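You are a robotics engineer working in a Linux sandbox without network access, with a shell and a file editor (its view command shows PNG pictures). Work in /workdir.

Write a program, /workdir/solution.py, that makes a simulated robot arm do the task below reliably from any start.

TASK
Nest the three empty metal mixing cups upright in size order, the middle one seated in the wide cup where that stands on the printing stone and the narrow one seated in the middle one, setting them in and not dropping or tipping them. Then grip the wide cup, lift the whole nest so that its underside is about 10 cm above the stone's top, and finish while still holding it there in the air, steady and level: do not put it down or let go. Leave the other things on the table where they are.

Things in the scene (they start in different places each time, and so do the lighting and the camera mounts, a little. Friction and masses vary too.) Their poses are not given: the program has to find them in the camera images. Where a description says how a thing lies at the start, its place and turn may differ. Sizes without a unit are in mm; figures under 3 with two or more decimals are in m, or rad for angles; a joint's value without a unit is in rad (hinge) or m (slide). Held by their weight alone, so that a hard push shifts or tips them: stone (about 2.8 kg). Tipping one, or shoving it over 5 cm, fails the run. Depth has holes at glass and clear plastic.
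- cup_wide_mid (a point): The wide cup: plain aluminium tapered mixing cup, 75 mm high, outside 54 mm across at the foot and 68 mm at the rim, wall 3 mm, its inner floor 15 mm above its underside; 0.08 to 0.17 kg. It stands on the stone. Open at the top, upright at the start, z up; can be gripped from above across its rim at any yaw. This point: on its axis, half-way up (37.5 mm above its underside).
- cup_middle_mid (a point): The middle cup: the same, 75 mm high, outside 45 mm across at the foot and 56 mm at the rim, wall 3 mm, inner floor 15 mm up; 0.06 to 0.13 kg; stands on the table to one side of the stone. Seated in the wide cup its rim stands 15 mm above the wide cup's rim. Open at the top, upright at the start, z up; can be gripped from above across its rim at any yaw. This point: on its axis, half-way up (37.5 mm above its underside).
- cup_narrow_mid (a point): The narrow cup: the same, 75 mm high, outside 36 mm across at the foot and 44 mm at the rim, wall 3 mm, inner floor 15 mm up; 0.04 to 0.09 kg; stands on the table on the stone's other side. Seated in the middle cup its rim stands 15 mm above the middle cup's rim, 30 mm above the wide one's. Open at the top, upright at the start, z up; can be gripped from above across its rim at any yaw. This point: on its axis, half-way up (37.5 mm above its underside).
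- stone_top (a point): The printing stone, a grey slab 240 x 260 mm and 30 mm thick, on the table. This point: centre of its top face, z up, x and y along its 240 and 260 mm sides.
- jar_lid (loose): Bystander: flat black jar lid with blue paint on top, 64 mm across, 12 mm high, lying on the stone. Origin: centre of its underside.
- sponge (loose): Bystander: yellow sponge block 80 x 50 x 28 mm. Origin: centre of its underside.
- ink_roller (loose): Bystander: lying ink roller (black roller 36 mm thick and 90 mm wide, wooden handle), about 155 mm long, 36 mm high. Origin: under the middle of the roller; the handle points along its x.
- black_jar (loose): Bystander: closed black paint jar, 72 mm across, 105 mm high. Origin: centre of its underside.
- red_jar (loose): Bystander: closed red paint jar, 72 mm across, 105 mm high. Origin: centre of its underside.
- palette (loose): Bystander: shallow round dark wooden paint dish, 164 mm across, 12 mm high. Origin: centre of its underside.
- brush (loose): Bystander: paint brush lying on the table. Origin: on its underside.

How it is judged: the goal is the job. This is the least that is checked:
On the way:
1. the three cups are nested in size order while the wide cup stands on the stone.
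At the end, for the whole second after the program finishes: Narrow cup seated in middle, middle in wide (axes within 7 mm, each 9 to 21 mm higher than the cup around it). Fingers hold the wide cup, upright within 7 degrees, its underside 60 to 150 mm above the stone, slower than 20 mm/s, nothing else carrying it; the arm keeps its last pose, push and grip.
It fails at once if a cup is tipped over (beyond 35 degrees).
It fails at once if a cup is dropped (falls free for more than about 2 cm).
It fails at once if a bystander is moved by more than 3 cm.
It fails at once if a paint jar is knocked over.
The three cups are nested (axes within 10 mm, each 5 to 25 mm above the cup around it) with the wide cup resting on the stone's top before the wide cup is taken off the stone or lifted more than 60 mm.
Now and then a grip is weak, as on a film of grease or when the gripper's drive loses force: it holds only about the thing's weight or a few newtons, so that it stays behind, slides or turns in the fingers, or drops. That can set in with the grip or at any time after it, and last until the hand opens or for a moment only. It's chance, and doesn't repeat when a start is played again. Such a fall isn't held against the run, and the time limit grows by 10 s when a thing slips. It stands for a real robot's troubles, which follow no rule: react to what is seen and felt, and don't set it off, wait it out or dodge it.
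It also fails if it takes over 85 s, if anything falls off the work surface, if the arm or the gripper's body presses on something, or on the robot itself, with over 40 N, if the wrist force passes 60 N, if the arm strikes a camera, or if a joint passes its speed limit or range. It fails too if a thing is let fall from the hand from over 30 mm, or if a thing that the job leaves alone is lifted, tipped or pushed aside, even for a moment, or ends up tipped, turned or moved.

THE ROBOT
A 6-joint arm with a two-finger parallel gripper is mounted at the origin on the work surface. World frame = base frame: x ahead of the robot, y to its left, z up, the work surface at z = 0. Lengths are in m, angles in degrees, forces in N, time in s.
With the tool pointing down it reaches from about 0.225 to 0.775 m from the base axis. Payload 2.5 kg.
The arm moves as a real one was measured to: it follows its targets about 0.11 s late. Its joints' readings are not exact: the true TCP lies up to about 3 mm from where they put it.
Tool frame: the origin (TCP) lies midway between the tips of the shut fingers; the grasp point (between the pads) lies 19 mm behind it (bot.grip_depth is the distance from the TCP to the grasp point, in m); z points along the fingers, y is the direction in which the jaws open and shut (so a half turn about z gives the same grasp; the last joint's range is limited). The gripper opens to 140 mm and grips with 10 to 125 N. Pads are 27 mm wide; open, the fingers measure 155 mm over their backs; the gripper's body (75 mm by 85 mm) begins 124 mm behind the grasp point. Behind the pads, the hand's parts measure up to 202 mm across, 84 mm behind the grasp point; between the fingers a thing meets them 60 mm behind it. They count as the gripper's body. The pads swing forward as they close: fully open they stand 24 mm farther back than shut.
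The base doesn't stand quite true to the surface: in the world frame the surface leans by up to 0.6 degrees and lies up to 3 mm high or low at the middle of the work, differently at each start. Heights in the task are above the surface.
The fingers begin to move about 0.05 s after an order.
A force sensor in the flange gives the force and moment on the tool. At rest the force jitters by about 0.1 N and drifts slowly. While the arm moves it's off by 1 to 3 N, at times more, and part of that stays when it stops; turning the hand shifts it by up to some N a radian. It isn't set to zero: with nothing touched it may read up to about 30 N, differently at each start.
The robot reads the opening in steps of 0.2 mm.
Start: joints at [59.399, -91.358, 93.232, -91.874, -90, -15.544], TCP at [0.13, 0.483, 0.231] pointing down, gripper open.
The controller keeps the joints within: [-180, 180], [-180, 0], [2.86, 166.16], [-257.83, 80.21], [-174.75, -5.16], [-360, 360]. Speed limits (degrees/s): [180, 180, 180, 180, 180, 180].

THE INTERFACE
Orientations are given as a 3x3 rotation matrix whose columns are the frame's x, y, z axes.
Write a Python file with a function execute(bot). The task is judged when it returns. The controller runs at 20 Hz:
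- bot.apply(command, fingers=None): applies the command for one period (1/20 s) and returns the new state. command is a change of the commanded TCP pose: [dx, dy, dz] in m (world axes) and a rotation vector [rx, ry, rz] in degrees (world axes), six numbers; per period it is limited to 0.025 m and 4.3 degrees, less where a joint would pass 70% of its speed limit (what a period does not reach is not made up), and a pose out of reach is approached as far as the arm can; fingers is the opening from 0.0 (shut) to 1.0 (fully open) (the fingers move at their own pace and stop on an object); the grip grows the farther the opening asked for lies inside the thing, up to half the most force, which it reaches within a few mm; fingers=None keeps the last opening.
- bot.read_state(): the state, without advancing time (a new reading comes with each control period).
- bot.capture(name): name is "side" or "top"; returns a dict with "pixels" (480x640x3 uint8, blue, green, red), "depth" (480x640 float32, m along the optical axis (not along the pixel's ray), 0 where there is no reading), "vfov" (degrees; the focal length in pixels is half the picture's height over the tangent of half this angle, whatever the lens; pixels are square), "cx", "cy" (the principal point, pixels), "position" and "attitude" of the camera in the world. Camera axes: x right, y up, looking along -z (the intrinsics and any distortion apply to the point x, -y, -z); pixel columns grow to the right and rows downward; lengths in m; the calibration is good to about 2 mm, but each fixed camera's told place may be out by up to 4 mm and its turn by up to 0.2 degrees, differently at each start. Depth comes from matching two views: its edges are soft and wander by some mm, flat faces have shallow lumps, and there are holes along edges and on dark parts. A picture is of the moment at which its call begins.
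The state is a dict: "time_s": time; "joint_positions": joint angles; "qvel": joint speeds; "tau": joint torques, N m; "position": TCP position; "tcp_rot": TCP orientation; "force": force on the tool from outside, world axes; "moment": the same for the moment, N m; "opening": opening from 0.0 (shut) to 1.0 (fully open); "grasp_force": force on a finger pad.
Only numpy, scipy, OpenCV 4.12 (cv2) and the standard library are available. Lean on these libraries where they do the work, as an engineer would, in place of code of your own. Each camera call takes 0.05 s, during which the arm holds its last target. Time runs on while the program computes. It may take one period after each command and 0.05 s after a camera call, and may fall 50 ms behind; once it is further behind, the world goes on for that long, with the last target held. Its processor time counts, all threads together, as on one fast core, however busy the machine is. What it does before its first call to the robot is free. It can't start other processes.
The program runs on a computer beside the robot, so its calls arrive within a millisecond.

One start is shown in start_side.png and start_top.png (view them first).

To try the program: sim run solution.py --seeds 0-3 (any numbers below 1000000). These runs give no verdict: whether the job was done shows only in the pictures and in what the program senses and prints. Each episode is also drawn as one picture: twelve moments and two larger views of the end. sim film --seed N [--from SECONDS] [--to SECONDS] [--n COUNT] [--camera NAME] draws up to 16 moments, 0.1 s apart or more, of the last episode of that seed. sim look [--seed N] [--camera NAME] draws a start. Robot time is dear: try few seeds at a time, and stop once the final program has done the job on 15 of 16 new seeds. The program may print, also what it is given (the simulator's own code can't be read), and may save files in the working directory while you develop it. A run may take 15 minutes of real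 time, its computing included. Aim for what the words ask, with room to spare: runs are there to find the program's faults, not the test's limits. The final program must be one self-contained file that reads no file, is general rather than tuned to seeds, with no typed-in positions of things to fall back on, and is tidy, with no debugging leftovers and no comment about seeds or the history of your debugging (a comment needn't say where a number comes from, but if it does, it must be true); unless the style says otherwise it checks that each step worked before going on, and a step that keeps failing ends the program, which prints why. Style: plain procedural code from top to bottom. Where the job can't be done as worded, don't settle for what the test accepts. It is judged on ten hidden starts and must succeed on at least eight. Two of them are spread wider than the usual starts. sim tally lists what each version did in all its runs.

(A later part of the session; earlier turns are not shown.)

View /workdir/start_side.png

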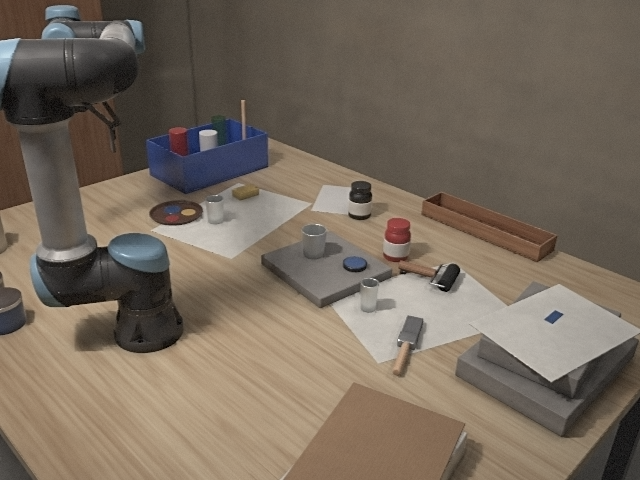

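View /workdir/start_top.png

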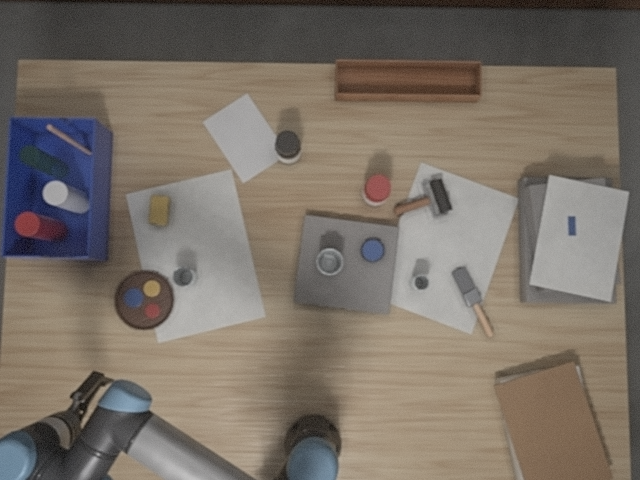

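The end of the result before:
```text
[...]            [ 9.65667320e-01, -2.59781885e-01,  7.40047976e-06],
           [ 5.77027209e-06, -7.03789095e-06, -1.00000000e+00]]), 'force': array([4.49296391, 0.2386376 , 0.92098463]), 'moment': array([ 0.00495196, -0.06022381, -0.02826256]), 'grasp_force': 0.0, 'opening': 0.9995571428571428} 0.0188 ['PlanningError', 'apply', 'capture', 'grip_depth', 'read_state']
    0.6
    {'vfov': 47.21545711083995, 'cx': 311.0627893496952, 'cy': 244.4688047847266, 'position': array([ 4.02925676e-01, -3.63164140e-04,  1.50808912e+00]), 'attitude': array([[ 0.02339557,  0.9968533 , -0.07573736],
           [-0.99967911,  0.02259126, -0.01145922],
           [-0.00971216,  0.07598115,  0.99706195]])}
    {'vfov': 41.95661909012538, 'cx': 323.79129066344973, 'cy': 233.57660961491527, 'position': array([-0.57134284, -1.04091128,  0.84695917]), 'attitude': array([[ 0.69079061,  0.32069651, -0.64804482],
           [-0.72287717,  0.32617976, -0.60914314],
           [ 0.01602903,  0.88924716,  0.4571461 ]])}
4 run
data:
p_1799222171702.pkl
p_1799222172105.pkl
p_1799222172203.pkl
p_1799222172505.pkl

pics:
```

```bash
cd /workdir; cat > v.py <<'E'
import numpy as np, pickle, glob, cv2
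def cloud(c,d):
    f=240/np.tan(np.radians(c['vfov']/2)); v,u=np.mgrid[:480,:640]
    P=np.stack([(u-c['cx'])/f*d,-(v-c['cy'])/f*d,-d],-1)
    return P@c['attitude'].T+c['position']
rows=[];rows2=[]
for fn in sorted(glob.glob('data/p_*')):
    D=pickle.load(open(fn,'rb'))
    for n,R,(a,b,c_,d_) in (('top',rows,(190,340,130,500)),('side',rows2,(180,330,130,500))):
        im=np.mean([c['pixels'] for c in D[n]],0).astype(np.uint8)
        ds=np.array([c['depth'] for c in D[n]]); cnt=(ds>0).sum(0); d=ds.sum(0)/np.maximum(cnt,1)
        print(n,np.median(ds.std(0)), np.median(np.std([c['pixels'] for c in D[n]],0)))
        z=cloud(D[n][0],d)[...,2]
        h=cv2.applyColorMap(np.clip((z+.01)/.13*255,0,255).astype(np.uint8),cv2.COLORMAP_TURBO); h[cnt==0]=0
        R.append(cv2.resize(np.hstack([im[a:b,c_:d_],h[a:b,c_:d_]]),None,fx=2.6,fy=2.6,interpolation=cv2.INTER_NEAREST))
cv2.imwrite('t.png',np.vstack(rows));cv2.imwrite('s.png',np.vstack(rows2))
E
python3 v.py
```

View /workdir/t.png

View /workdir/s.png

```text
top 0.0034555292 2.362907813126304
side 0.004999295 1.699673171197595
top 0.003394425 2.2852182001336816
side 0.0051855575 1.707825127659933
top 0.003574046 2.6299556396765835
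side 0.0045948764 1.674979270186815
top 0.0035546618 2.285218200133681
side 0.0049282406 1.6072751268321592
```

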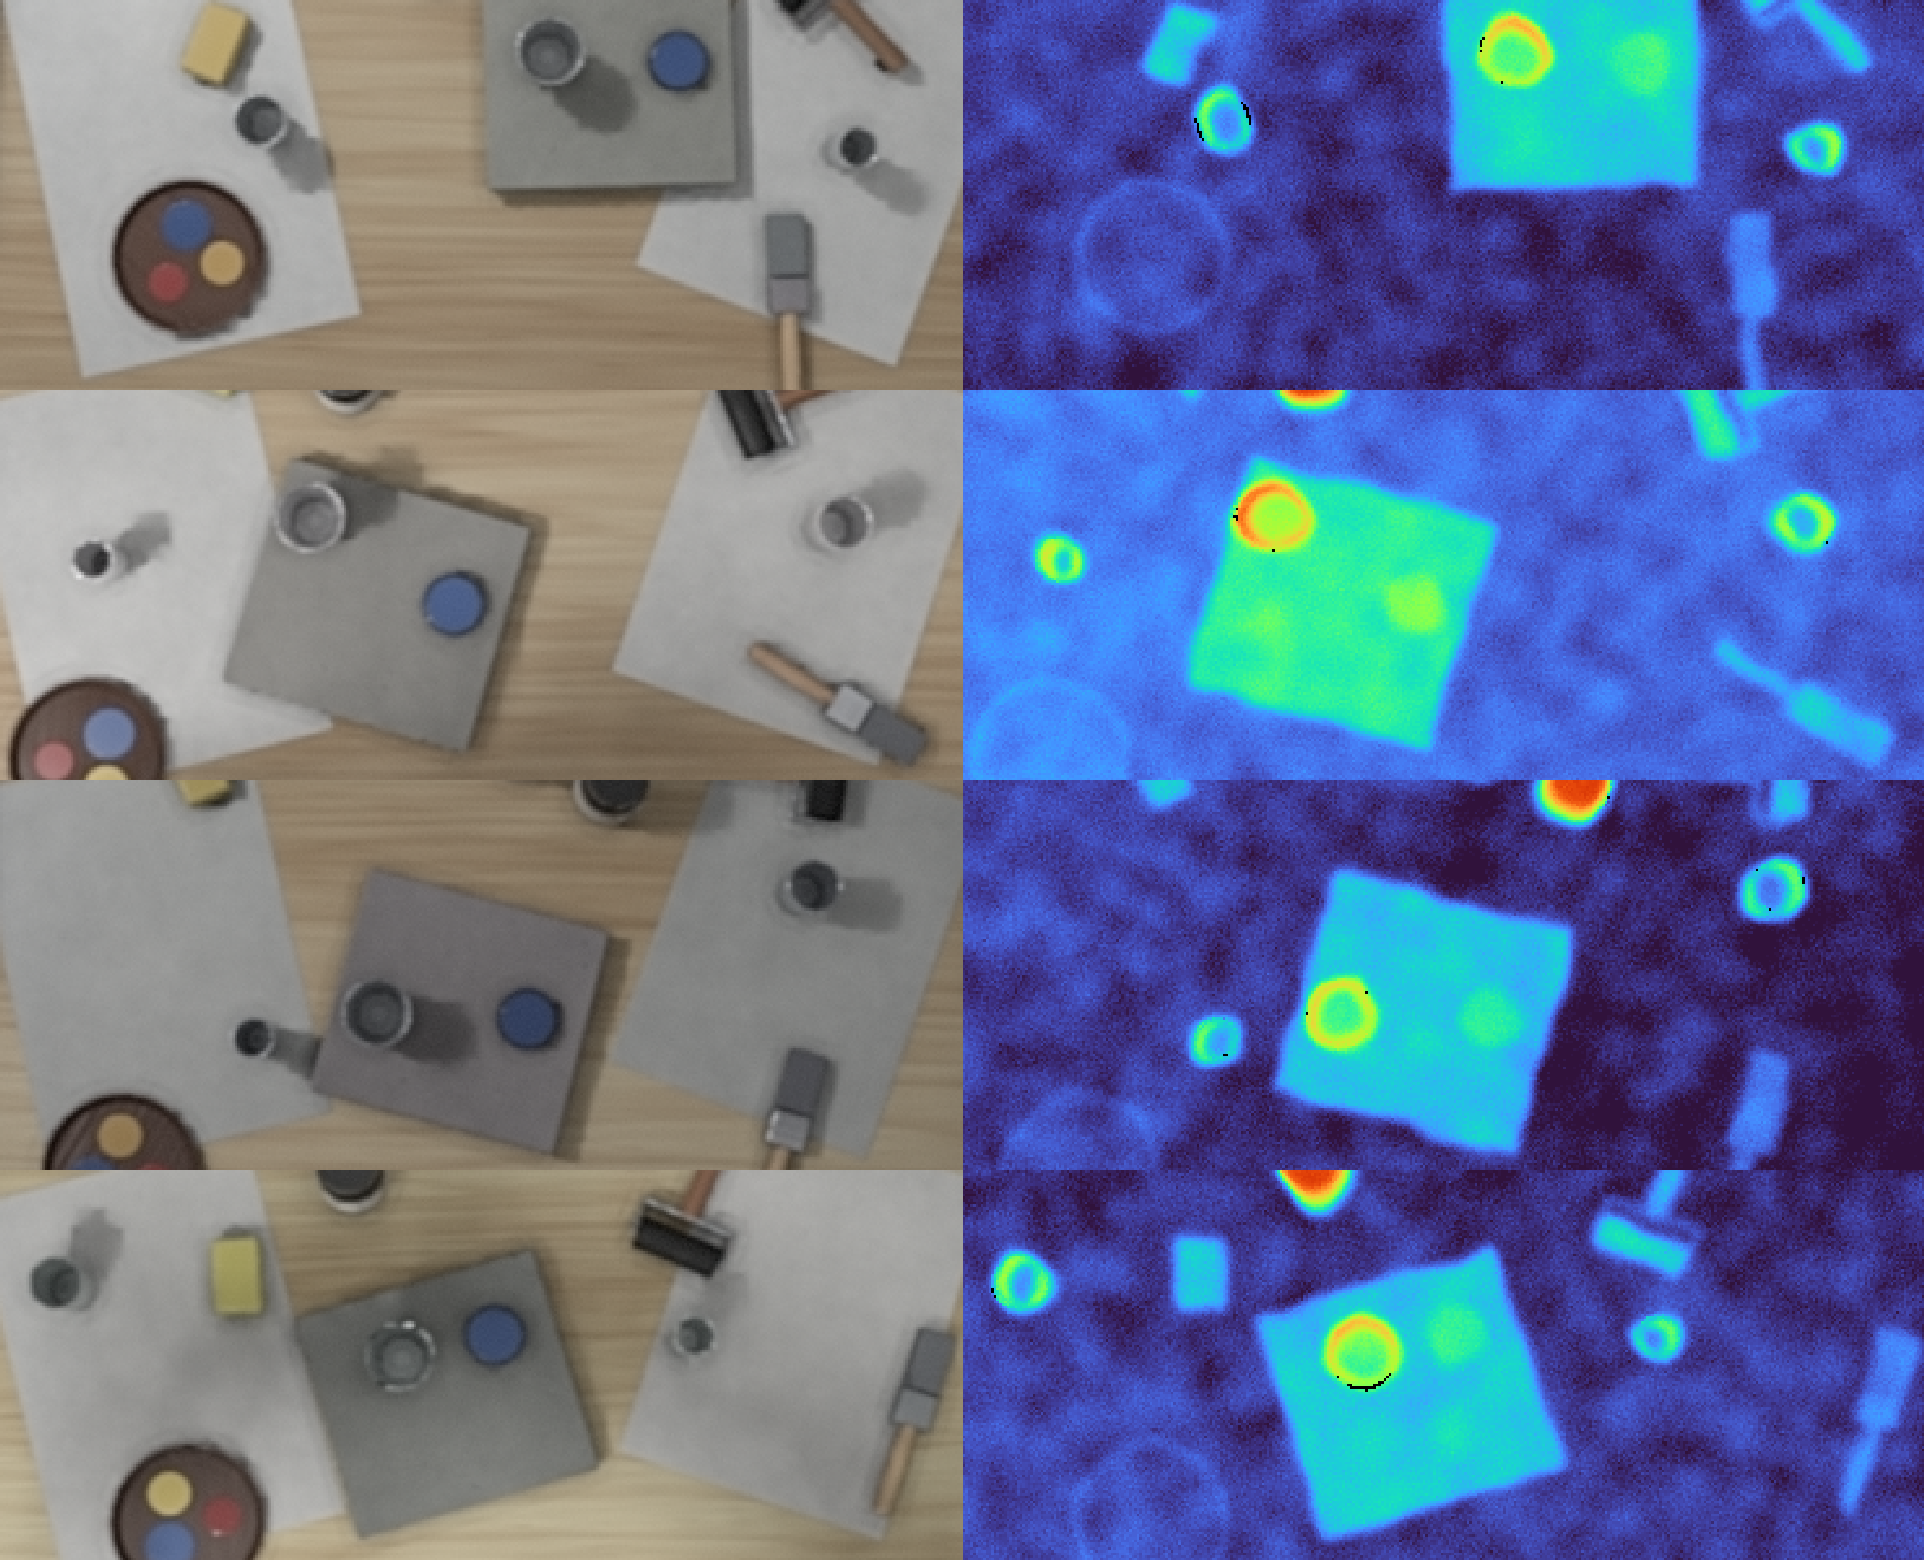

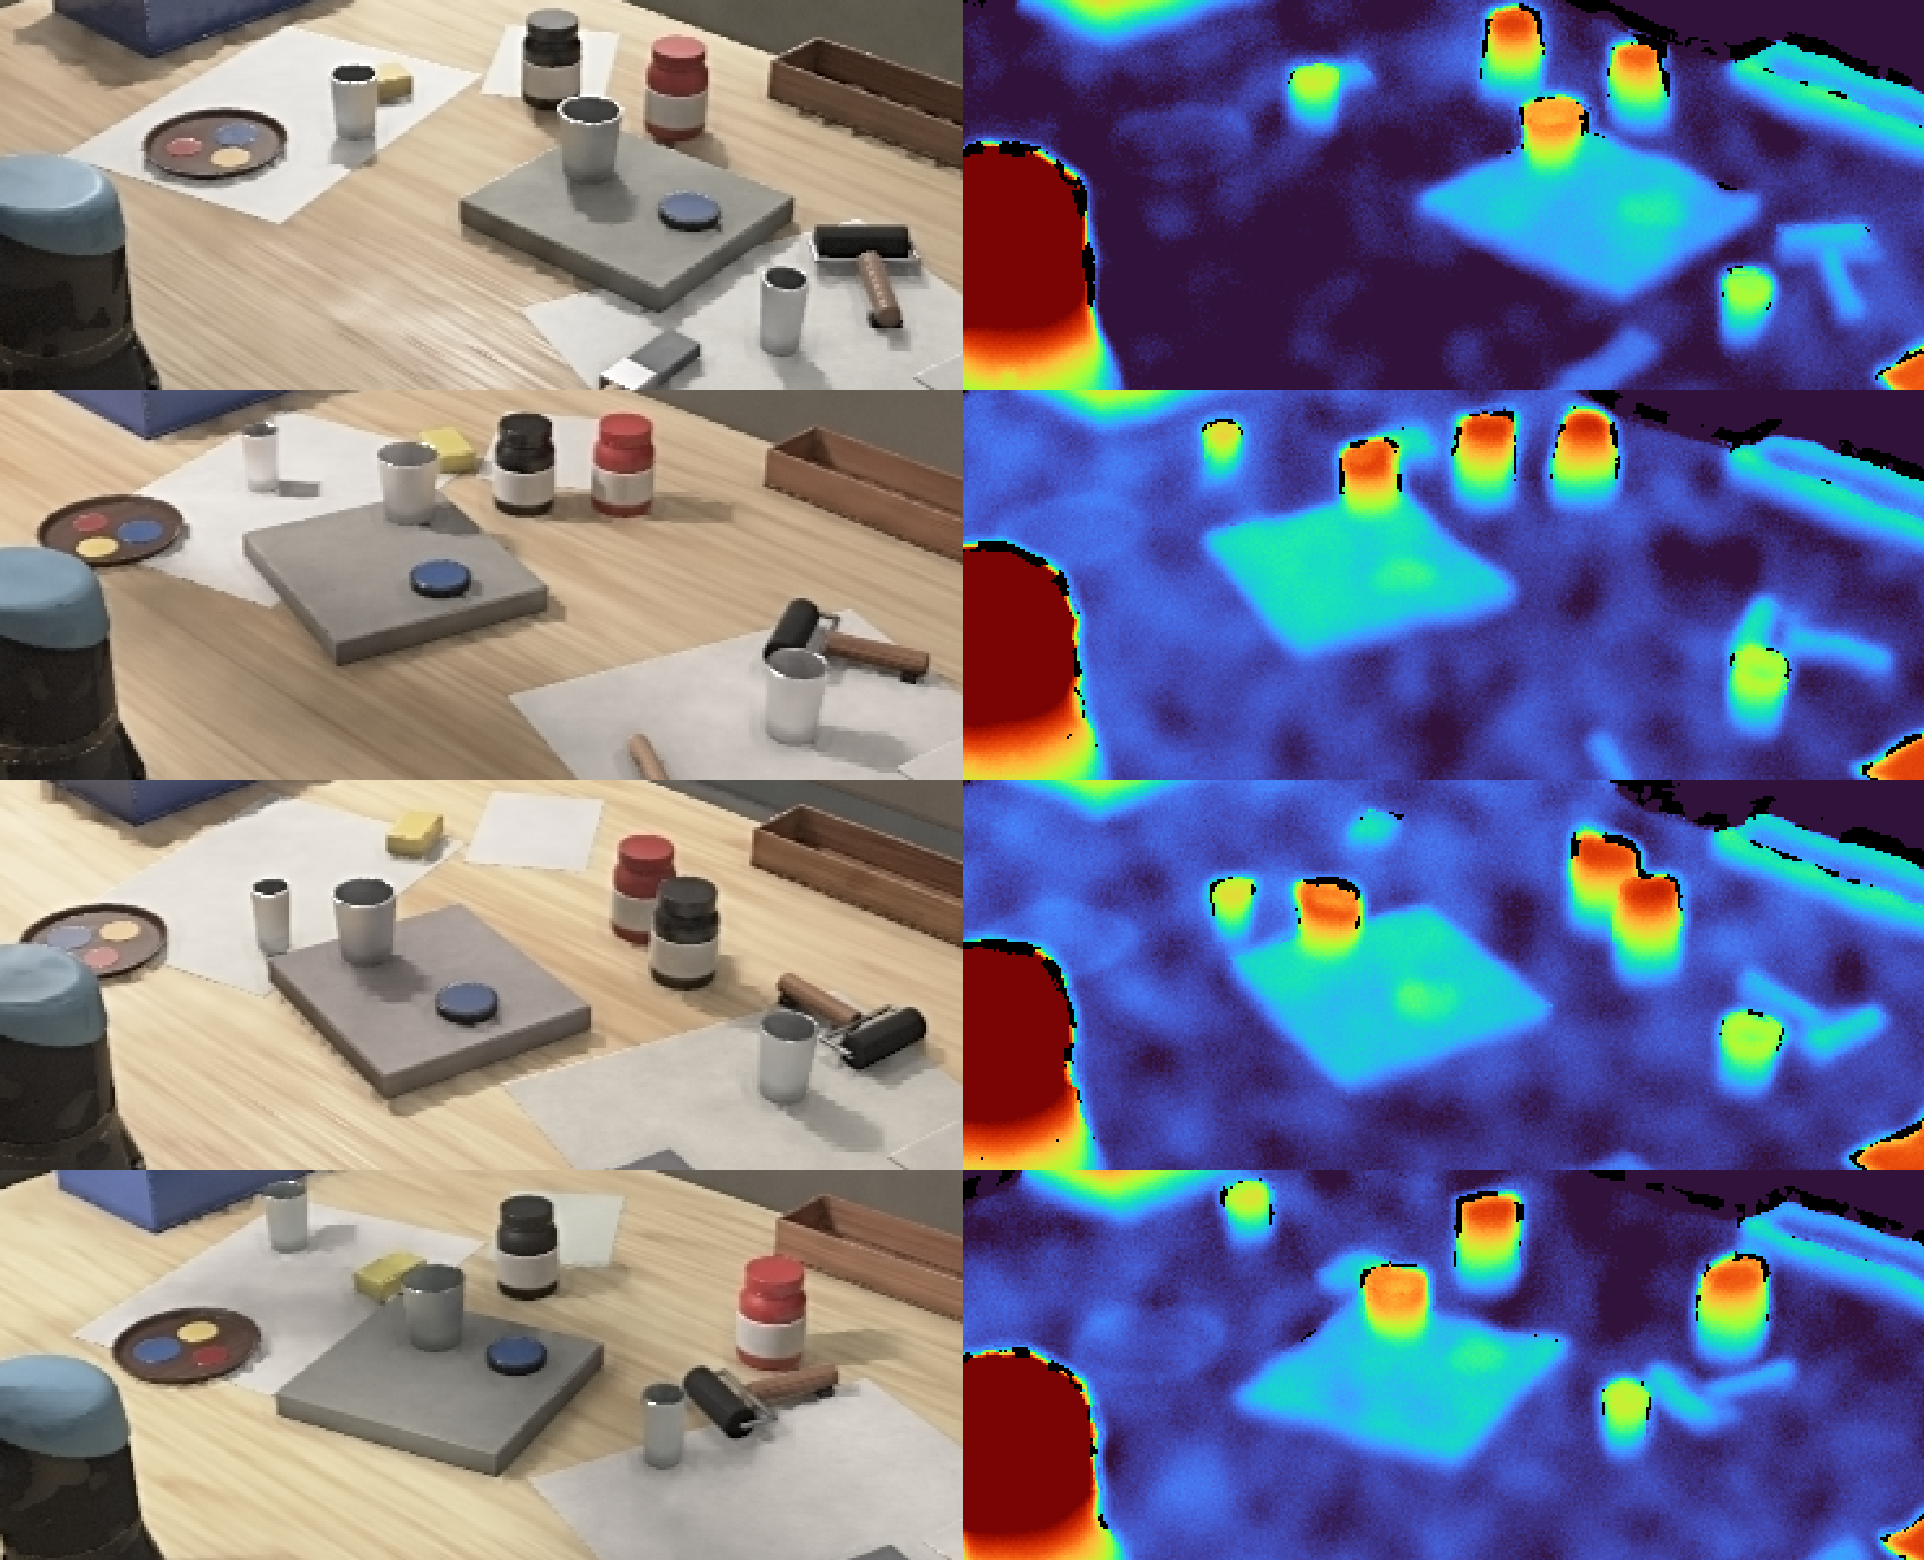

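```bash
cd /workdir; cat > per.py <<'E'
import numpy as np, cv2
from scipy import ndimage, optimize
CUP_HEIGHT=0.075; WALL=0.003; FLOOR=0.015; STONE=0.030
RADII={'wide':(0.027,0.034),'middle':(0.0225,0.028),'narrow':(0.018,0.022)}
def merge(shots):
    v=dict(shots[0])
    v['pixels']=np.mean([s['pixels'] for s in shots],0,dtype=np.float32)
    ds=np.array([s['depth'] for s in shots]); n=(ds>0).sum(0)
    d=(ds.sum(0)/np.maximum(n,1)).astype(np.float32)
    idx=ndimage.distance_transform_edt(n==0,return_distances=False,return_indices=True)
    v['depth']=d[tuple(idx)]
    v['focal']=240/np.tan(np.radians(v['vfov']/2))
    return v
def rays(v,u,w):
    return np.stack([(u-v['cx'])/v['focal'],-(w-v['cy'])/v['focal'],-np.ones_like(u,float)],-1)@v['attitude'].T
def project(v,P):
    q=(np.asarray(P)-v['position'])@v['attitude']
    return np.stack([v['cx']+v['focal']*q[...,0]/-q[...,2],v['cy']-v['focal']*q[...,1]/-q[...,2]],-1)
def at_height(v,u,w,z):
    r=rays(v,np.asarray(u,float),np.asarray(w,float))
    return v['position']+r*((z-v['position'][2])/r[...,2])[...,None]
def heights(v):
    w,u=np.mgrid[:480,:640]
    P=v['position']+rays(v,u,w)*v['depth'][...,None]
    rad=np.hypot(P[...,0],P[...,1])
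    work=(rad>.2)&(rad<.82)&(P[...,0]>.1)
    Q=P[work&(abs(P[...,2])<.03)][::7]
    A=np.c_[Q[:,:2],np.ones(len(Q))]
    c=optimize.least_squares(lambda c:A@c-Q[:,2],np.zeros(3),loss='cauchy',f_scale=.003).x
    return P,(P[...,2]-P[...,:2]@c[:2]-c[2]).astype(np.float32),work,c
def template(v,name,foot,half=18,blur=1.5):
    c=np.rint(project(v,foot+[0,0,.055])).astype(int)
    o=np.arange(-half-.25,half+.5,.5)
    u,w=np.meshgrid(c[0]+o,c[1]+o)
    a=at_height(v,u,w,foot[2])[...,:2]-foot[:2]; b=at_height(v,u,w,foot[2]+CUP_HEIGHT)[...,:2]-foot[:2]
    h=np.zeros(u.shape,np.float32); r0,r1=RADII[name]
    for t in np.linspace(0,1,16):
        rho=np.linalg.norm(a+(b-a)*t,axis=-1); r=r0+(r1-r0)*t
        h[(rho<r)&((rho>r-WALL)|(t*CUP_HEIGHT<=FLOOR+1e-6))]=t*CUP_HEIGHT
    h=cv2.resize(h,None,fx=.5,fy=.5,interpolation=cv2.INTER_AREA)
    m=cv2.dilate((h>0).astype(np.uint8),np.ones((5,5),np.uint8))
    return cv2.GaussianBlur(h,(0,0),blur),m,c
E
cat > t1.py <<'E'
from per import *
import pickle,glob,time
rows=[]
for fn in sorted(glob.glob('data/p_*')):
    D=pickle.load(open(fn,'rb')); v=merge(D['top']); t0=time.time()
    P,h,work,c=heights(v); print(fn,c, heights(merge(D['side']))[3])
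    hs=cv2.GaussianBlur(h,(0,0),1)
    base=cv2.morphologyEx(hs,cv2.MORPH_OPEN,np.ones((37,37),np.uint8))
    m=ndimage.binary_fill_holes(cv2.morphologyEx(((hs-base>.03)&work).astype(np.uint8),cv2.MORPH_CLOSE,cv2.getStructuringElement(cv2.MORPH_ELLIPSE,(9,9))))
    L,n=ndimage.label(m)
    for i in range(1,n+1):
        w,u=np.nonzero(L==i)
        if len(u)<40: continue
        b=STONE*(np.median(base[w,u])>.015)
        p=at_height(v,u.mean(),w.mean(),b+.055); p[2]=b
        out=[]
        for name in RADII:
          for bl in (1.5,):
            T,M,cc=template(v,name,p,blur=bl)
            S=24
            if cc[0]<S or cc[1]<S or cc[0]>639-S or cc[1]>479-S: continue
            patch=h[cc[1]-S:cc[1]+S+1,cc[0]-S:cc[0]+S+1]-b
            R=cv2.matchTemplate(patch,T,cv2.TM_CCOEFF_NORMED,mask=M.astype(np.float32))
            R2=cv2.matchTemplate(patch,T,cv2.TM_SQDIFF,mask=M.astype(np.float32))
            out.append((name,round(float(R.max()),2),round(float(np.sqrt(R2.min()/M.sum()))*1e3,1)))
        print(p.round(3),len(u),round(float(hs[w,u].max()),3),out)
    print(time.time()-t0)
    rows.append(cv2.applyColorMap(np.clip((h+.01)/.13*255,0,255).astype(np.uint8),cv2.COLORMAP_TURBO)//np.where(work,1,2).astype(np.uint8)[...,None])
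cv2.imwrite('t.png',np.vstack([np.hstack(rows[:2]),np.hstack(rows[2:4])]))
E
python3 t1.py
```

View /workdir/t.png

```text
data/p_1799222171702.pkl [ 0.01177179  0.00063073 -0.008353  ] [ 0.01820976 -0.0010344  -0.01510231]
Traceback (most recent call last):
  File "/workdir/t1.py", line 23, in <module>
    R=cv2.matchTemplate(patch,T,cv2.TM_CCOEFF_NORMED,mask=M.astype(np.float32))
cv2.error: OpenCV(4.12.0) /io/opencv/modules/imgproc/src/templmatch.cpp:1168: error: (-215:Assertion failed) (depth == CV_8U || depth == CV_32F) && type == _templ.type() && _img.dims() <= 2 in function 'matchTemplate'
```

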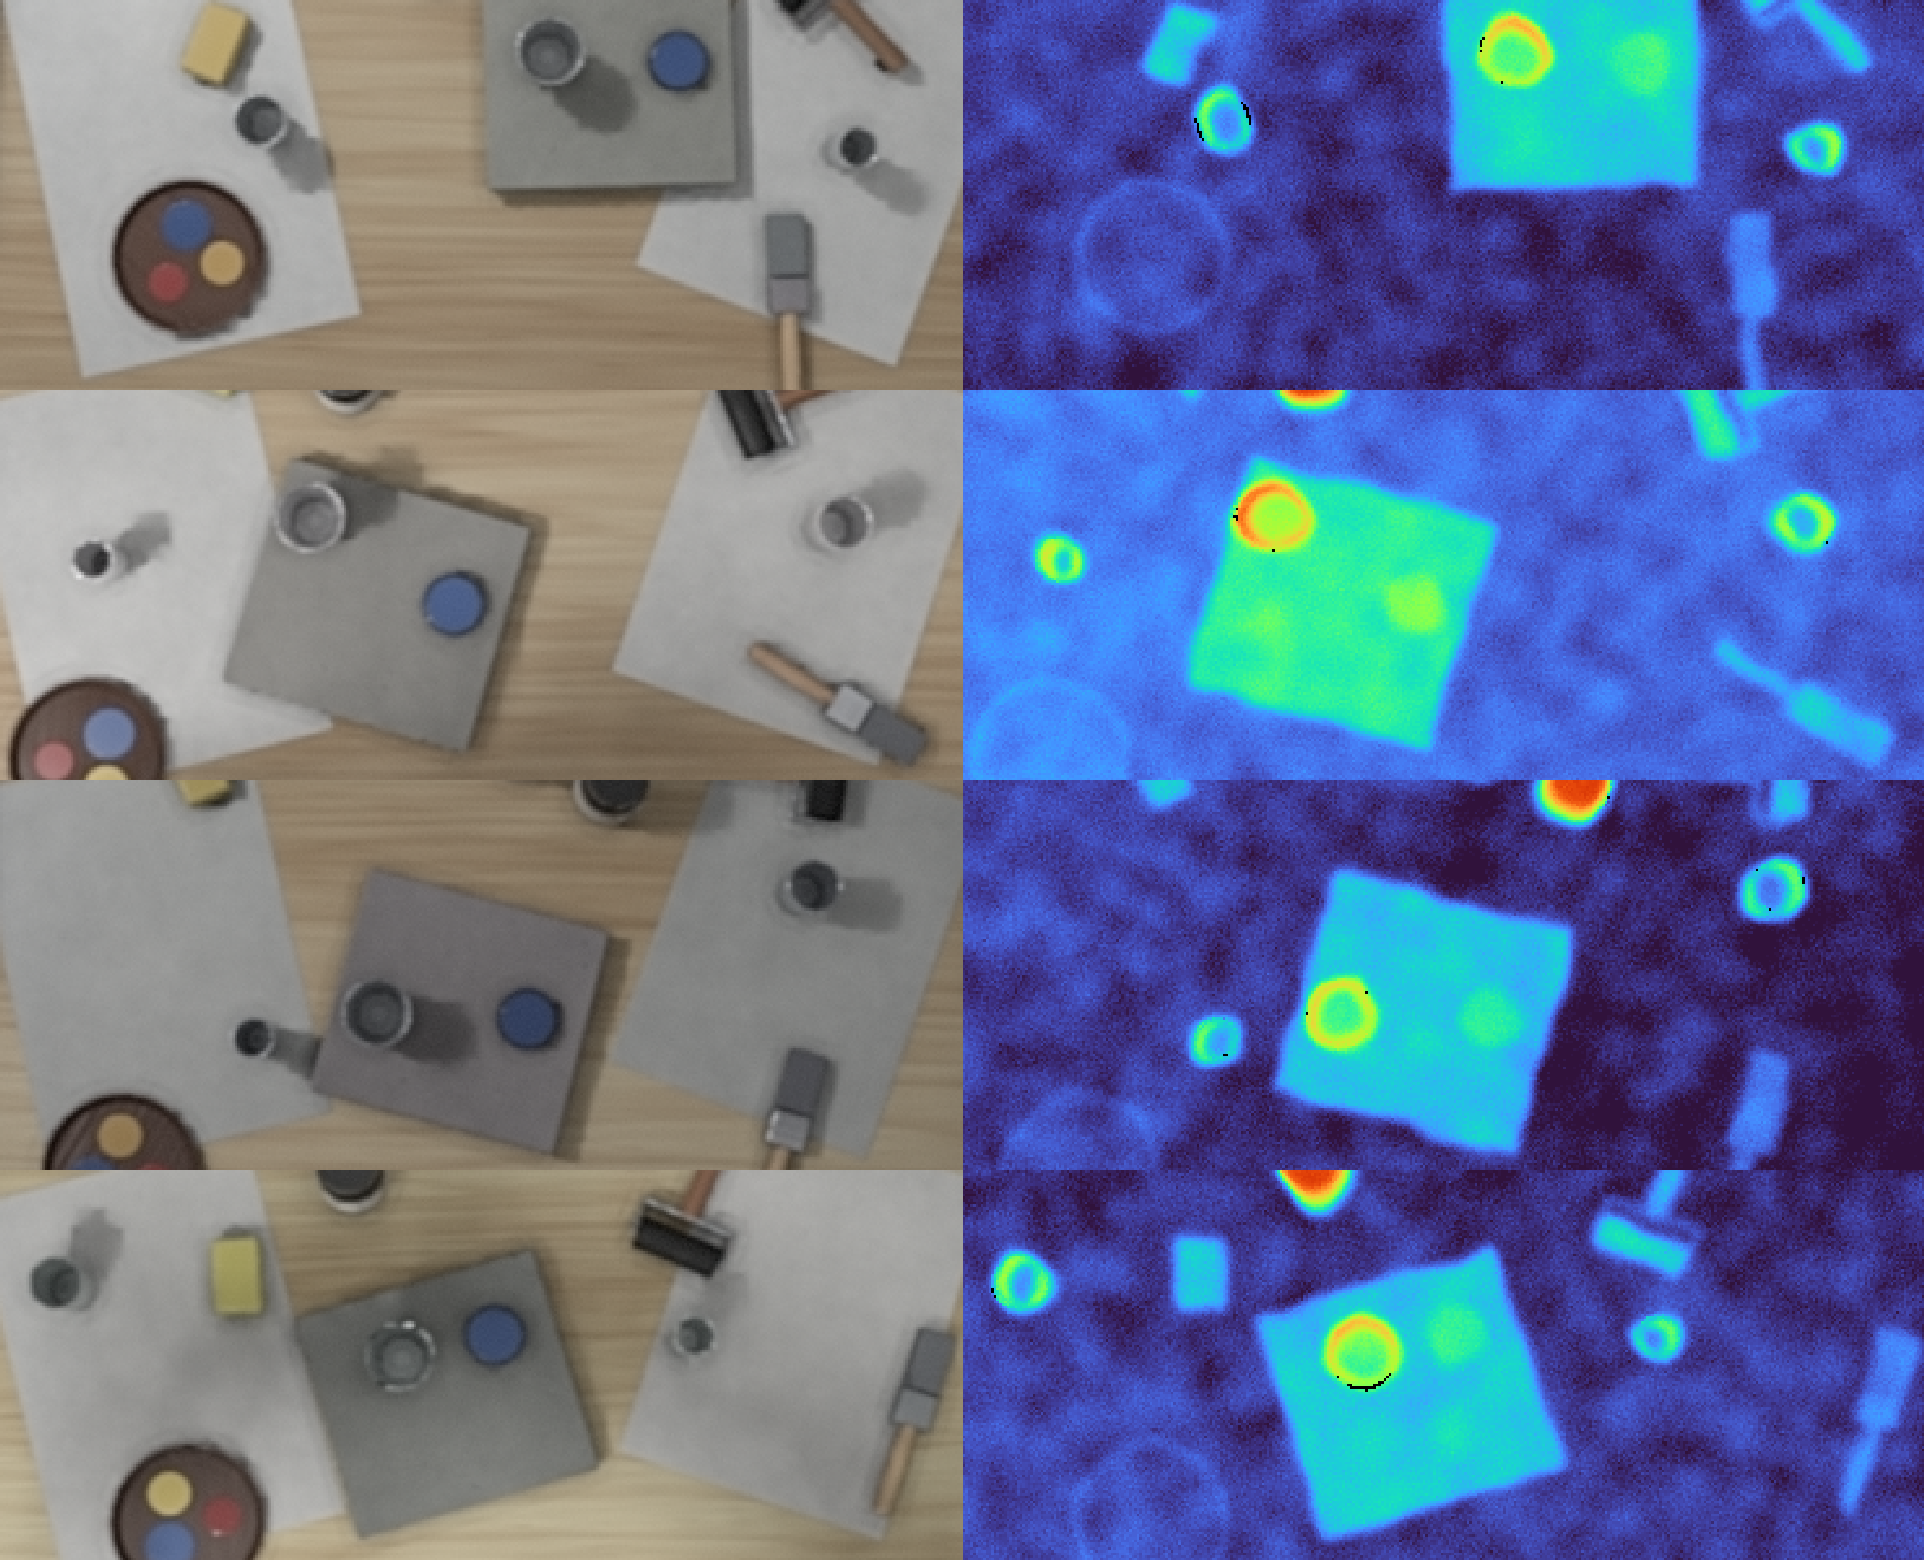

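```bash
cd /workdir; sed -i 's/cc\[0\]+S+1\]-b/cc[0]+S+1]-np.float32(b)/; s/for bl in (1.5,)/for bl in (1.2,2.0)/' t1.py; python3 t1.py
```

View /workdir/t.png

```text
data/p_1799222171702.pkl [ 0.01177179  0.00063073 -0.008353  ] [ 0.01820976 -0.0010344  -0.01510231]
[ 0.793 -0.027  0.   ] 617 0.106 [('wide', 0.46, 49.1), ('wide', 0.52, 48.0), ('middle', 0.63, 49.8), ('middle', 0.69, 48.8), ('narrow', 0.74, 49.6), ('narrow', 0.8, 48.7)]
[0.755 0.132 0.   ] 710 0.106 [('wide', 0.53, 51.8), ('wide', 0.58, 50.8), ('middle', 0.68, 52.8), ('middle', 0.74, 52.0), ('narrow', 0.72, 53.9), ('narrow', 0.79, 53.3)]
[ 0.697 -0.33   0.   ] 221 0.035 [('wide', 0.25, 20.7), ('wide', 0.29, 17.1), ('middle', 0.38, 19.3), ('middle', 0.46, 14.8), ('narrow', 0.6, 16.1), ('narrow', 0.69, 11.1)]
[0.631 0.273 0.   ] 59 0.032 [('wide', 0.25, 20.7), ('wide', 0.32, 16.9), ('middle', 0.33, 18.9), ('middle', 0.39, 14.7), ('narrow', 0.5, 17.0), ('narrow', 0.58, 12.1)]
[ 0.619 -0.066  0.03 ] 227 0.077 [('wide', 0.89, 8.1), ('wide', 0.91, 5.4), ('middle', 0.62, 13.0), ('middle', 0.64, 9.9), ('narrow', 0.56, 14.3), ('narrow', 0.58, 11.1)]
[0.53  0.587 0.   ] 901 0.112 [('wide', 0.36, 42.5), ('wide', 0.41, 41.5), ('middle', 0.47, 42.5), ('middle', 0.53, 42.1), ('narrow', 0.55, 44.3), ('narrow', 0.6, 44.0)]
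[0.59  0.297 0.   ] 57 0.032 [('wide', 0.18, 21.3), ('wide', 0.23, 17.6), ('middle', 0.34, 19.2), ('middle', 0.42, 15.0), ('narrow', 0.59, 16.3), ('narrow', 0.68, 11.5)]
[0.537 0.243 0.   ] 176 0.048 [('wide', 0.52, 17.1), ('wide', 0.63, 13.6), ('middle', 0.81, 10.2), ('middle', 0.85, 7.4), ('narrow', 0.63, 14.1), ('narrow', 0.62, 11.3)]
[ 0.517 -0.374  0.   ] 280 0.053 [('wide', 0.38, 22.8), ('wide', 0.45, 19.8), ('middle', 0.63, 16.6), ('middle', 0.73, 13.1), ('narrow', 0.92, 7.7), ('narrow', 0.94, 5.3)]
[ 0.22  -0.664  0.   ] 126 0.056 [('wide', 0.22, 27.2), ('wide', 0.25, 24.9), ('middle', 0.39, 25.3), ('middle', 0.43, 23.1), ('narrow', 0.52, 23.3), ('narrow', 0.56, 21.1)]
[0.101 0.581 0.03 ] 2875 0.627 [('wide', 0.07, 292.8), ('wide', 0.09, 292.8), ('middle', 0.19, 297.6), ('middle', 0.21, 297.8), ('narrow', 0.39, 307.6), ('narrow', 0.42, 308.0)]
[ 0.156 -0.484  0.   ] 102 0.053 [('wide', 0.34, 25.4), ('wide', 0.41, 22.7), ('middle', 0.46, 23.5), ('middle', 0.53, 21.0), ('narrow', 0.55, 22.5), ('narrow', 0.62, 19.9)]
[0.121 0.413 0.03 ] 42 0.562 [('wide', 0.34, 248.5), ('wide', 0.41, 248.3), ('middle', 0.28, 231.4), ('middle', 0.33, 231.5), ('narrow', 0.38, 215.9), ('narrow', 0.44, 215.9)]
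[0.004 0.372 0.03 ] 2338 0.623 [('wide', 0.33, 513.2), ('wide', 0.39, 513.4), ('middle', 0.41, 515.5), ('middle', 0.47, 515.9), ('narrow', 0.48, 521.6), ('narrow', 0.55, 522.0)]
[-0.024  0.514  0.03 ] 199 0.611 [('wide', 0.28, 399.2), ('wide', 0.29, 398.8), ('middle', 0.33, 384.0), ('middle', 0.35, 383.8), ('narrow', 0.38, 362.2), ('narrow', 0.4, 361.9)]
0.6278648376464844
data/p_1799222172105.pkl [0.00091273 0.00649778 0.00709484] [-0.00292494  0.00762636  0.00114203]
[0.782 0.034 0.   ] 667 0.104 [('wide', 0.46, 48.3), ('wide', 0.52, 47.1), ('middle', 0.59, 49.3), ('middle', 0.66, 48.3), ('narrow', 0.71, 48.6), ('narrow', 0.77, 47.8)]
[0.701 0.117 0.   ] 735 0.103 [('wide', 0.51, 51.0), ('wide', 0.56, 50.0), ('middle', 0.64, 51.8), ('middle', 0.71, 51.0), ('narrow', 0.7, 53.2), ('narrow', 0.76, 52.7)]
[0.714 0.256 0.   ] 82 0.029 [('wide', 0.29, 21.3), ('wide', 0.34, 17.7), ('middle', 0.42, 19.2), ('middle', 0.51, 14.8), ('narrow', 0.61, 17.0), ('narrow', 0.69, 12.1)]
[ 0.65 -0.29  0.  ] 125 0.034 [('wide', 0.38, 21.8), ('wide', 0.46, 18.4), ('middle', 0.33, 21.8), ('middle', 0.4, 18.0), ('narrow', 0.38, 19.8), ('narrow', 0.46, 15.4)]
[0.53  0.596 0.   ] 914 0.112 [('wide', 0.25, 42.5), ('wide', 0.28, 41.3), ('middle', 0.4, 42.1), ('middle', 0.45, 41.3), ('narrow', 0.52, 43.1), ('narrow', 0.58, 42.6)]
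[0.551 0.151 0.03 ] 557 0.078 [('wide', 0.87, 8.0), ('wide', 0.9, 6.1), ('middle', 0.62, 13.4), ('middle', 0.61, 11.1), ('narrow', 0.48, 15.5), ('narrow', 0.52, 12.1)]
[ 0.543 -0.383  0.   ] 375 0.054 [('wide', 0.47, 18.7), ('wide', 0.56, 15.2), ('middle', 0.83, 10.4), ('middle', 0.88, 7.1), ('narrow', 0.75, 13.9), ('narrow', 0.71, 11.9)]
[0.51  0.368 0.   ] 216 0.052 [('wide', 0.33, 24.2), ('wide', 0.4, 21.2), ('middle', 0.46, 21.1), ('middle', 0.56, 17.6), ('narrow', 0.88, 10.4), ('narrow', 0.93, 7.2)]
[ 0.22  -0.661  0.   ] 101 0.053 [('wide', 0.21, 26.1), ('wide', 0.24, 23.6), ('middle', 0.37, 24.2), ('middle', 0.41, 21.7), ('narrow', 0.47, 23.7), ('narrow', 0.5, 21.3)]
[0.125 0.582 0.03 ] 2194 0.603 [('wide', 0.09, 271.3), ('wide', 0.07, 271.1), ('middle', 0.09, 276.3), ('middle', 0.1, 276.3), ('narrow', 0.32, 283.8), ('narrow', 0.33, 284.2)]
[ 0.149 -0.483  0.   ] 136 0.056 [('wide', 0.3, 26.3), ('wide', 0.38, 23.6), ('middle', 0.44, 24.5), ('middle', 0.5, 22.1), ('narrow', 0.54, 23.5), ('narrow', 0.62, 20.9)]
[0.032 0.591 0.03 ] 488 0.605 [('wide', 0.12, 466.8), ('wide', 0.09, 466.5), ('middle', 0.2, 469.4), ('middle', 0.19, 469.5), ('narrow', 0.24, 470.8), ('narrow', 0.24, 471.1)]
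[0.015 0.436 0.03 ] 780 0.609 [('wide', 0.34, 520.3), ('wide', 0.38, 520.3), ('middle', 0.42, 533.1), ('middle', 0.48, 533.4), ('narrow', 0.47, 540.5), ('narrow', 0.53, 540.8)]
[-0.029  0.269  0.03 ] 241 0.606 []
[-0.034  0.642  0.03 ] 150 0.601 []
0.6192216873168945
data/p_1799222172203.pkl [ 0.00558573  0.00666712 -0.0075403 ] [ 0.00991507  0.00802849 -0.00536353]
[ 0.734 -0.058  0.   ] 778 0.109 [('wide', 0.54, 53.7), ('wide', 0.59, 52.8), ('middle', 0.59, 55.2), ('middle', 0.65, 54.4), ('narrow', 0.65, 55.6), ('narrow', 0.71, 55.1)]
[ 0.685 -0.153  0.   ] 757 0.106 [('wide', 0.48, 52.7), ('wide', 0.54, 51.8), ('middle', 0.63, 54.5), ('middle', 0.69, 53.8), ('narrow', 0.69, 54.9), ('narrow', 0.77, 54.5)]
[0.688 0.271 0.   ] 94 0.03 [('wide', 0.26, 20.6), ('wide', 0.33, 16.7), ('middle', 0.47, 17.5), ('middle', 0.55, 13.0), ('narrow', 0.63, 15.7), ('narrow', 0.71, 10.5)]
[0.526 0.593 0.   ] 852 0.11 [('wide', 0.27, 41.1), ('wide', 0.32, 39.7), ('middle', 0.41, 41.0), ('middle', 0.47, 40.1), ('narrow', 0.51, 42.0), ('narrow', 0.58, 41.4)]
[ 0.576 -0.358  0.   ] 418 0.051 [('wide', 0.68, 14.5), ('wide', 0.77, 11.3), ('middle', 0.94, 7.4), ('middle', 0.95, 4.8), ('narrow', 0.4, 18.9), ('narrow', 0.42, 15.6)]
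[0.441 0.084 0.03 ] 532 0.071 [('wide', 0.89, 7.3), ('wide', 0.93, 4.5), ('middle', 0.47, 14.0), ('middle', 0.47, 11.1), ('narrow', 0.42, 14.5), ('narrow', 0.44, 11.4)]
[0.413 0.213 0.   ] 240 0.049 [('wide', 0.4, 19.5), ('wide', 0.49, 16.4), ('middle', 0.59, 14.6), ('middle', 0.72, 10.8), ('narrow', 0.87, 8.8), ('narrow', 0.92, 6.0)]
[ 0.222 -0.663  0.   ] 98 0.053 [('wide', 0.26, 25.4), ('wide', 0.28, 22.9), ('middle', 0.4, 23.9), ('middle', 0.43, 21.5), ('narrow', 0.48, 23.2), ('narrow', 0.51, 21.0)]
[0.073 0.509 0.03 ] 4719 0.617 [('wide', 0.29, 527.0), ('wide', 0.31, 527.0), ('middle', 0.41, 539.5), ('middle', 0.45, 539.9), ('narrow', 0.43, 549.3), ('narrow', 0.48, 549.6)]
[ 0.163 -0.482  0.   ] 95 0.054 [('wide', 0.3, 25.6), ('wide', 0.37, 22.8), ('middle', 0.44, 23.8), ('middle', 0.5, 21.3), ('narrow', 0.53, 22.9), ('narrow', 0.6, 20.1)]
[0.13  0.406 0.03 ] 87 0.584 [('wide', 0.3, 234.4), ('wide', 0.38, 234.0), ('middle', 0.28, 215.0), ('middle', 0.35, 215.1), ('narrow', 0.42, 202.7), ('narrow', 0.49, 202.8)]
0.45078325271606445
data/p_1799222172505.pkl [-0.00702101  0.00298244  0.0001987 ] [-0.00589564  0.00014558  0.00098709]
[ 0.737 -0.182  0.   ] 801 0.105 [('wide', 0.53, 53.0), ('wide', 0.58, 52.1), ('middle', 0.66, 54.7), ('middle', 0.72, 53.9), ('narrow', 0.68, 55.8), ('narrow', 0.75, 55.1)]
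[0.684 0.123 0.   ] 706 0.105 [('wide', 0.51, 50.3), ('wide', 0.56, 49.4), ('middle', 0.62, 51.8), ('middle', 0.69, 51.0), ('narrow', 0.69, 52.9), ('narrow', 0.77, 52.2)]
[ 0.599 -0.206  0.   ] 243 0.038 [('wide', 0.37, 20.3), ('wide', 0.46, 16.8), ('middle', 0.32, 19.9), ('middle', 0.41, 16.0), ('narrow', 0.38, 18.1), ('narrow', 0.47, 13.7)]
[0.582 0.245 0.   ] 150 0.032 [('wide', 0.35, 18.0), ('wide', 0.42, 14.1), ('middle', 0.45, 16.0), ('middle', 0.53, 11.4), ('narrow', 0.57, 15.1), ('narrow', 0.63, 9.9)]
[0.572 0.425 0.   ] 381 0.053 [('wide', 0.47, 19.9), ('wide', 0.55, 16.7), ('middle', 0.86, 9.7), ('middle', 0.9, 7.3), ('narrow', 0.76, 13.9), ('narrow', 0.74, 11.9)]
[0.523 0.598 0.   ] 860 0.114 [('wide', 0.36, 41.2), ('wide', 0.41, 40.1), ('middle', 0.43, 41.7), ('middle', 0.49, 41.0), ('narrow', 0.53, 43.2), ('narrow', 0.6, 42.8)]
[0.504 0.079 0.03 ] 302 0.077 [('wide', 0.88, 7.6), ('wide', 0.9, 5.0), ('middle', 0.53, 13.7), ('middle', 0.57, 10.8), ('narrow', 0.56, 13.6), ('narrow', 0.62, 10.6)]
[ 0.504 -0.225  0.   ] 212 0.049 [('wide', 0.38, 20.5), ('wide', 0.47, 17.3), ('middle', 0.5, 17.1), ('middle', 0.63, 13.0), ('narrow', 0.87, 8.7), ('narrow', 0.93, 5.0)]
[ 0.213 -0.651  0.   ] 116 0.054 [('wide', 0.24, 25.2), ('wide', 0.27, 22.7), ('middle', 0.38, 23.4), ('middle', 0.42, 21.0), ('narrow', 0.47, 22.8), ('narrow', 0.5, 20.4)]
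[ 0.154 -0.479  0.   ] 146 0.058 [('wide', 0.34, 26.4), ('wide', 0.4, 24.1), ('middle', 0.49, 25.1), ('middle', 0.55, 22.9), ('narrow', 0.56, 24.3), ('narrow', 0.64, 22.0)]
[0.098 0.592 0.03 ] 2952 0.623 [('wide', 0.01, 268.6), ('wide', 0.02, 268.5), ('middle', 0.19, 273.5), ('middle', 0.21, 273.6), ('narrow', 0.42, 283.4), ('narrow', 0.45, 283.6)]
[0.112 0.419 0.03 ] 45 0.526 [('wide', 0.32, 234.9), ('wide', 0.38, 234.9), ('middle', 0.26, 221.0), ('middle', 0.32, 221.0), ('narrow', 0.36, 194.2), ('narrow', 0.43, 194.2)]
[0.016 0.423 0.03 ] 996 0.613 [('wide', 0.35, 524.4), ('wide', 0.4, 524.4), ('middle', 0.41, 529.2), ('middle', 0.47, 529.6), ('narrow', 0.47, 535.6), ('narrow', 0.54, 535.9)]
[-0.036  0.259  0.03 ] 169 0.61 []
[-0.034  0.632  0.03 ] 154 0.605 []
0.5979361534118652
```

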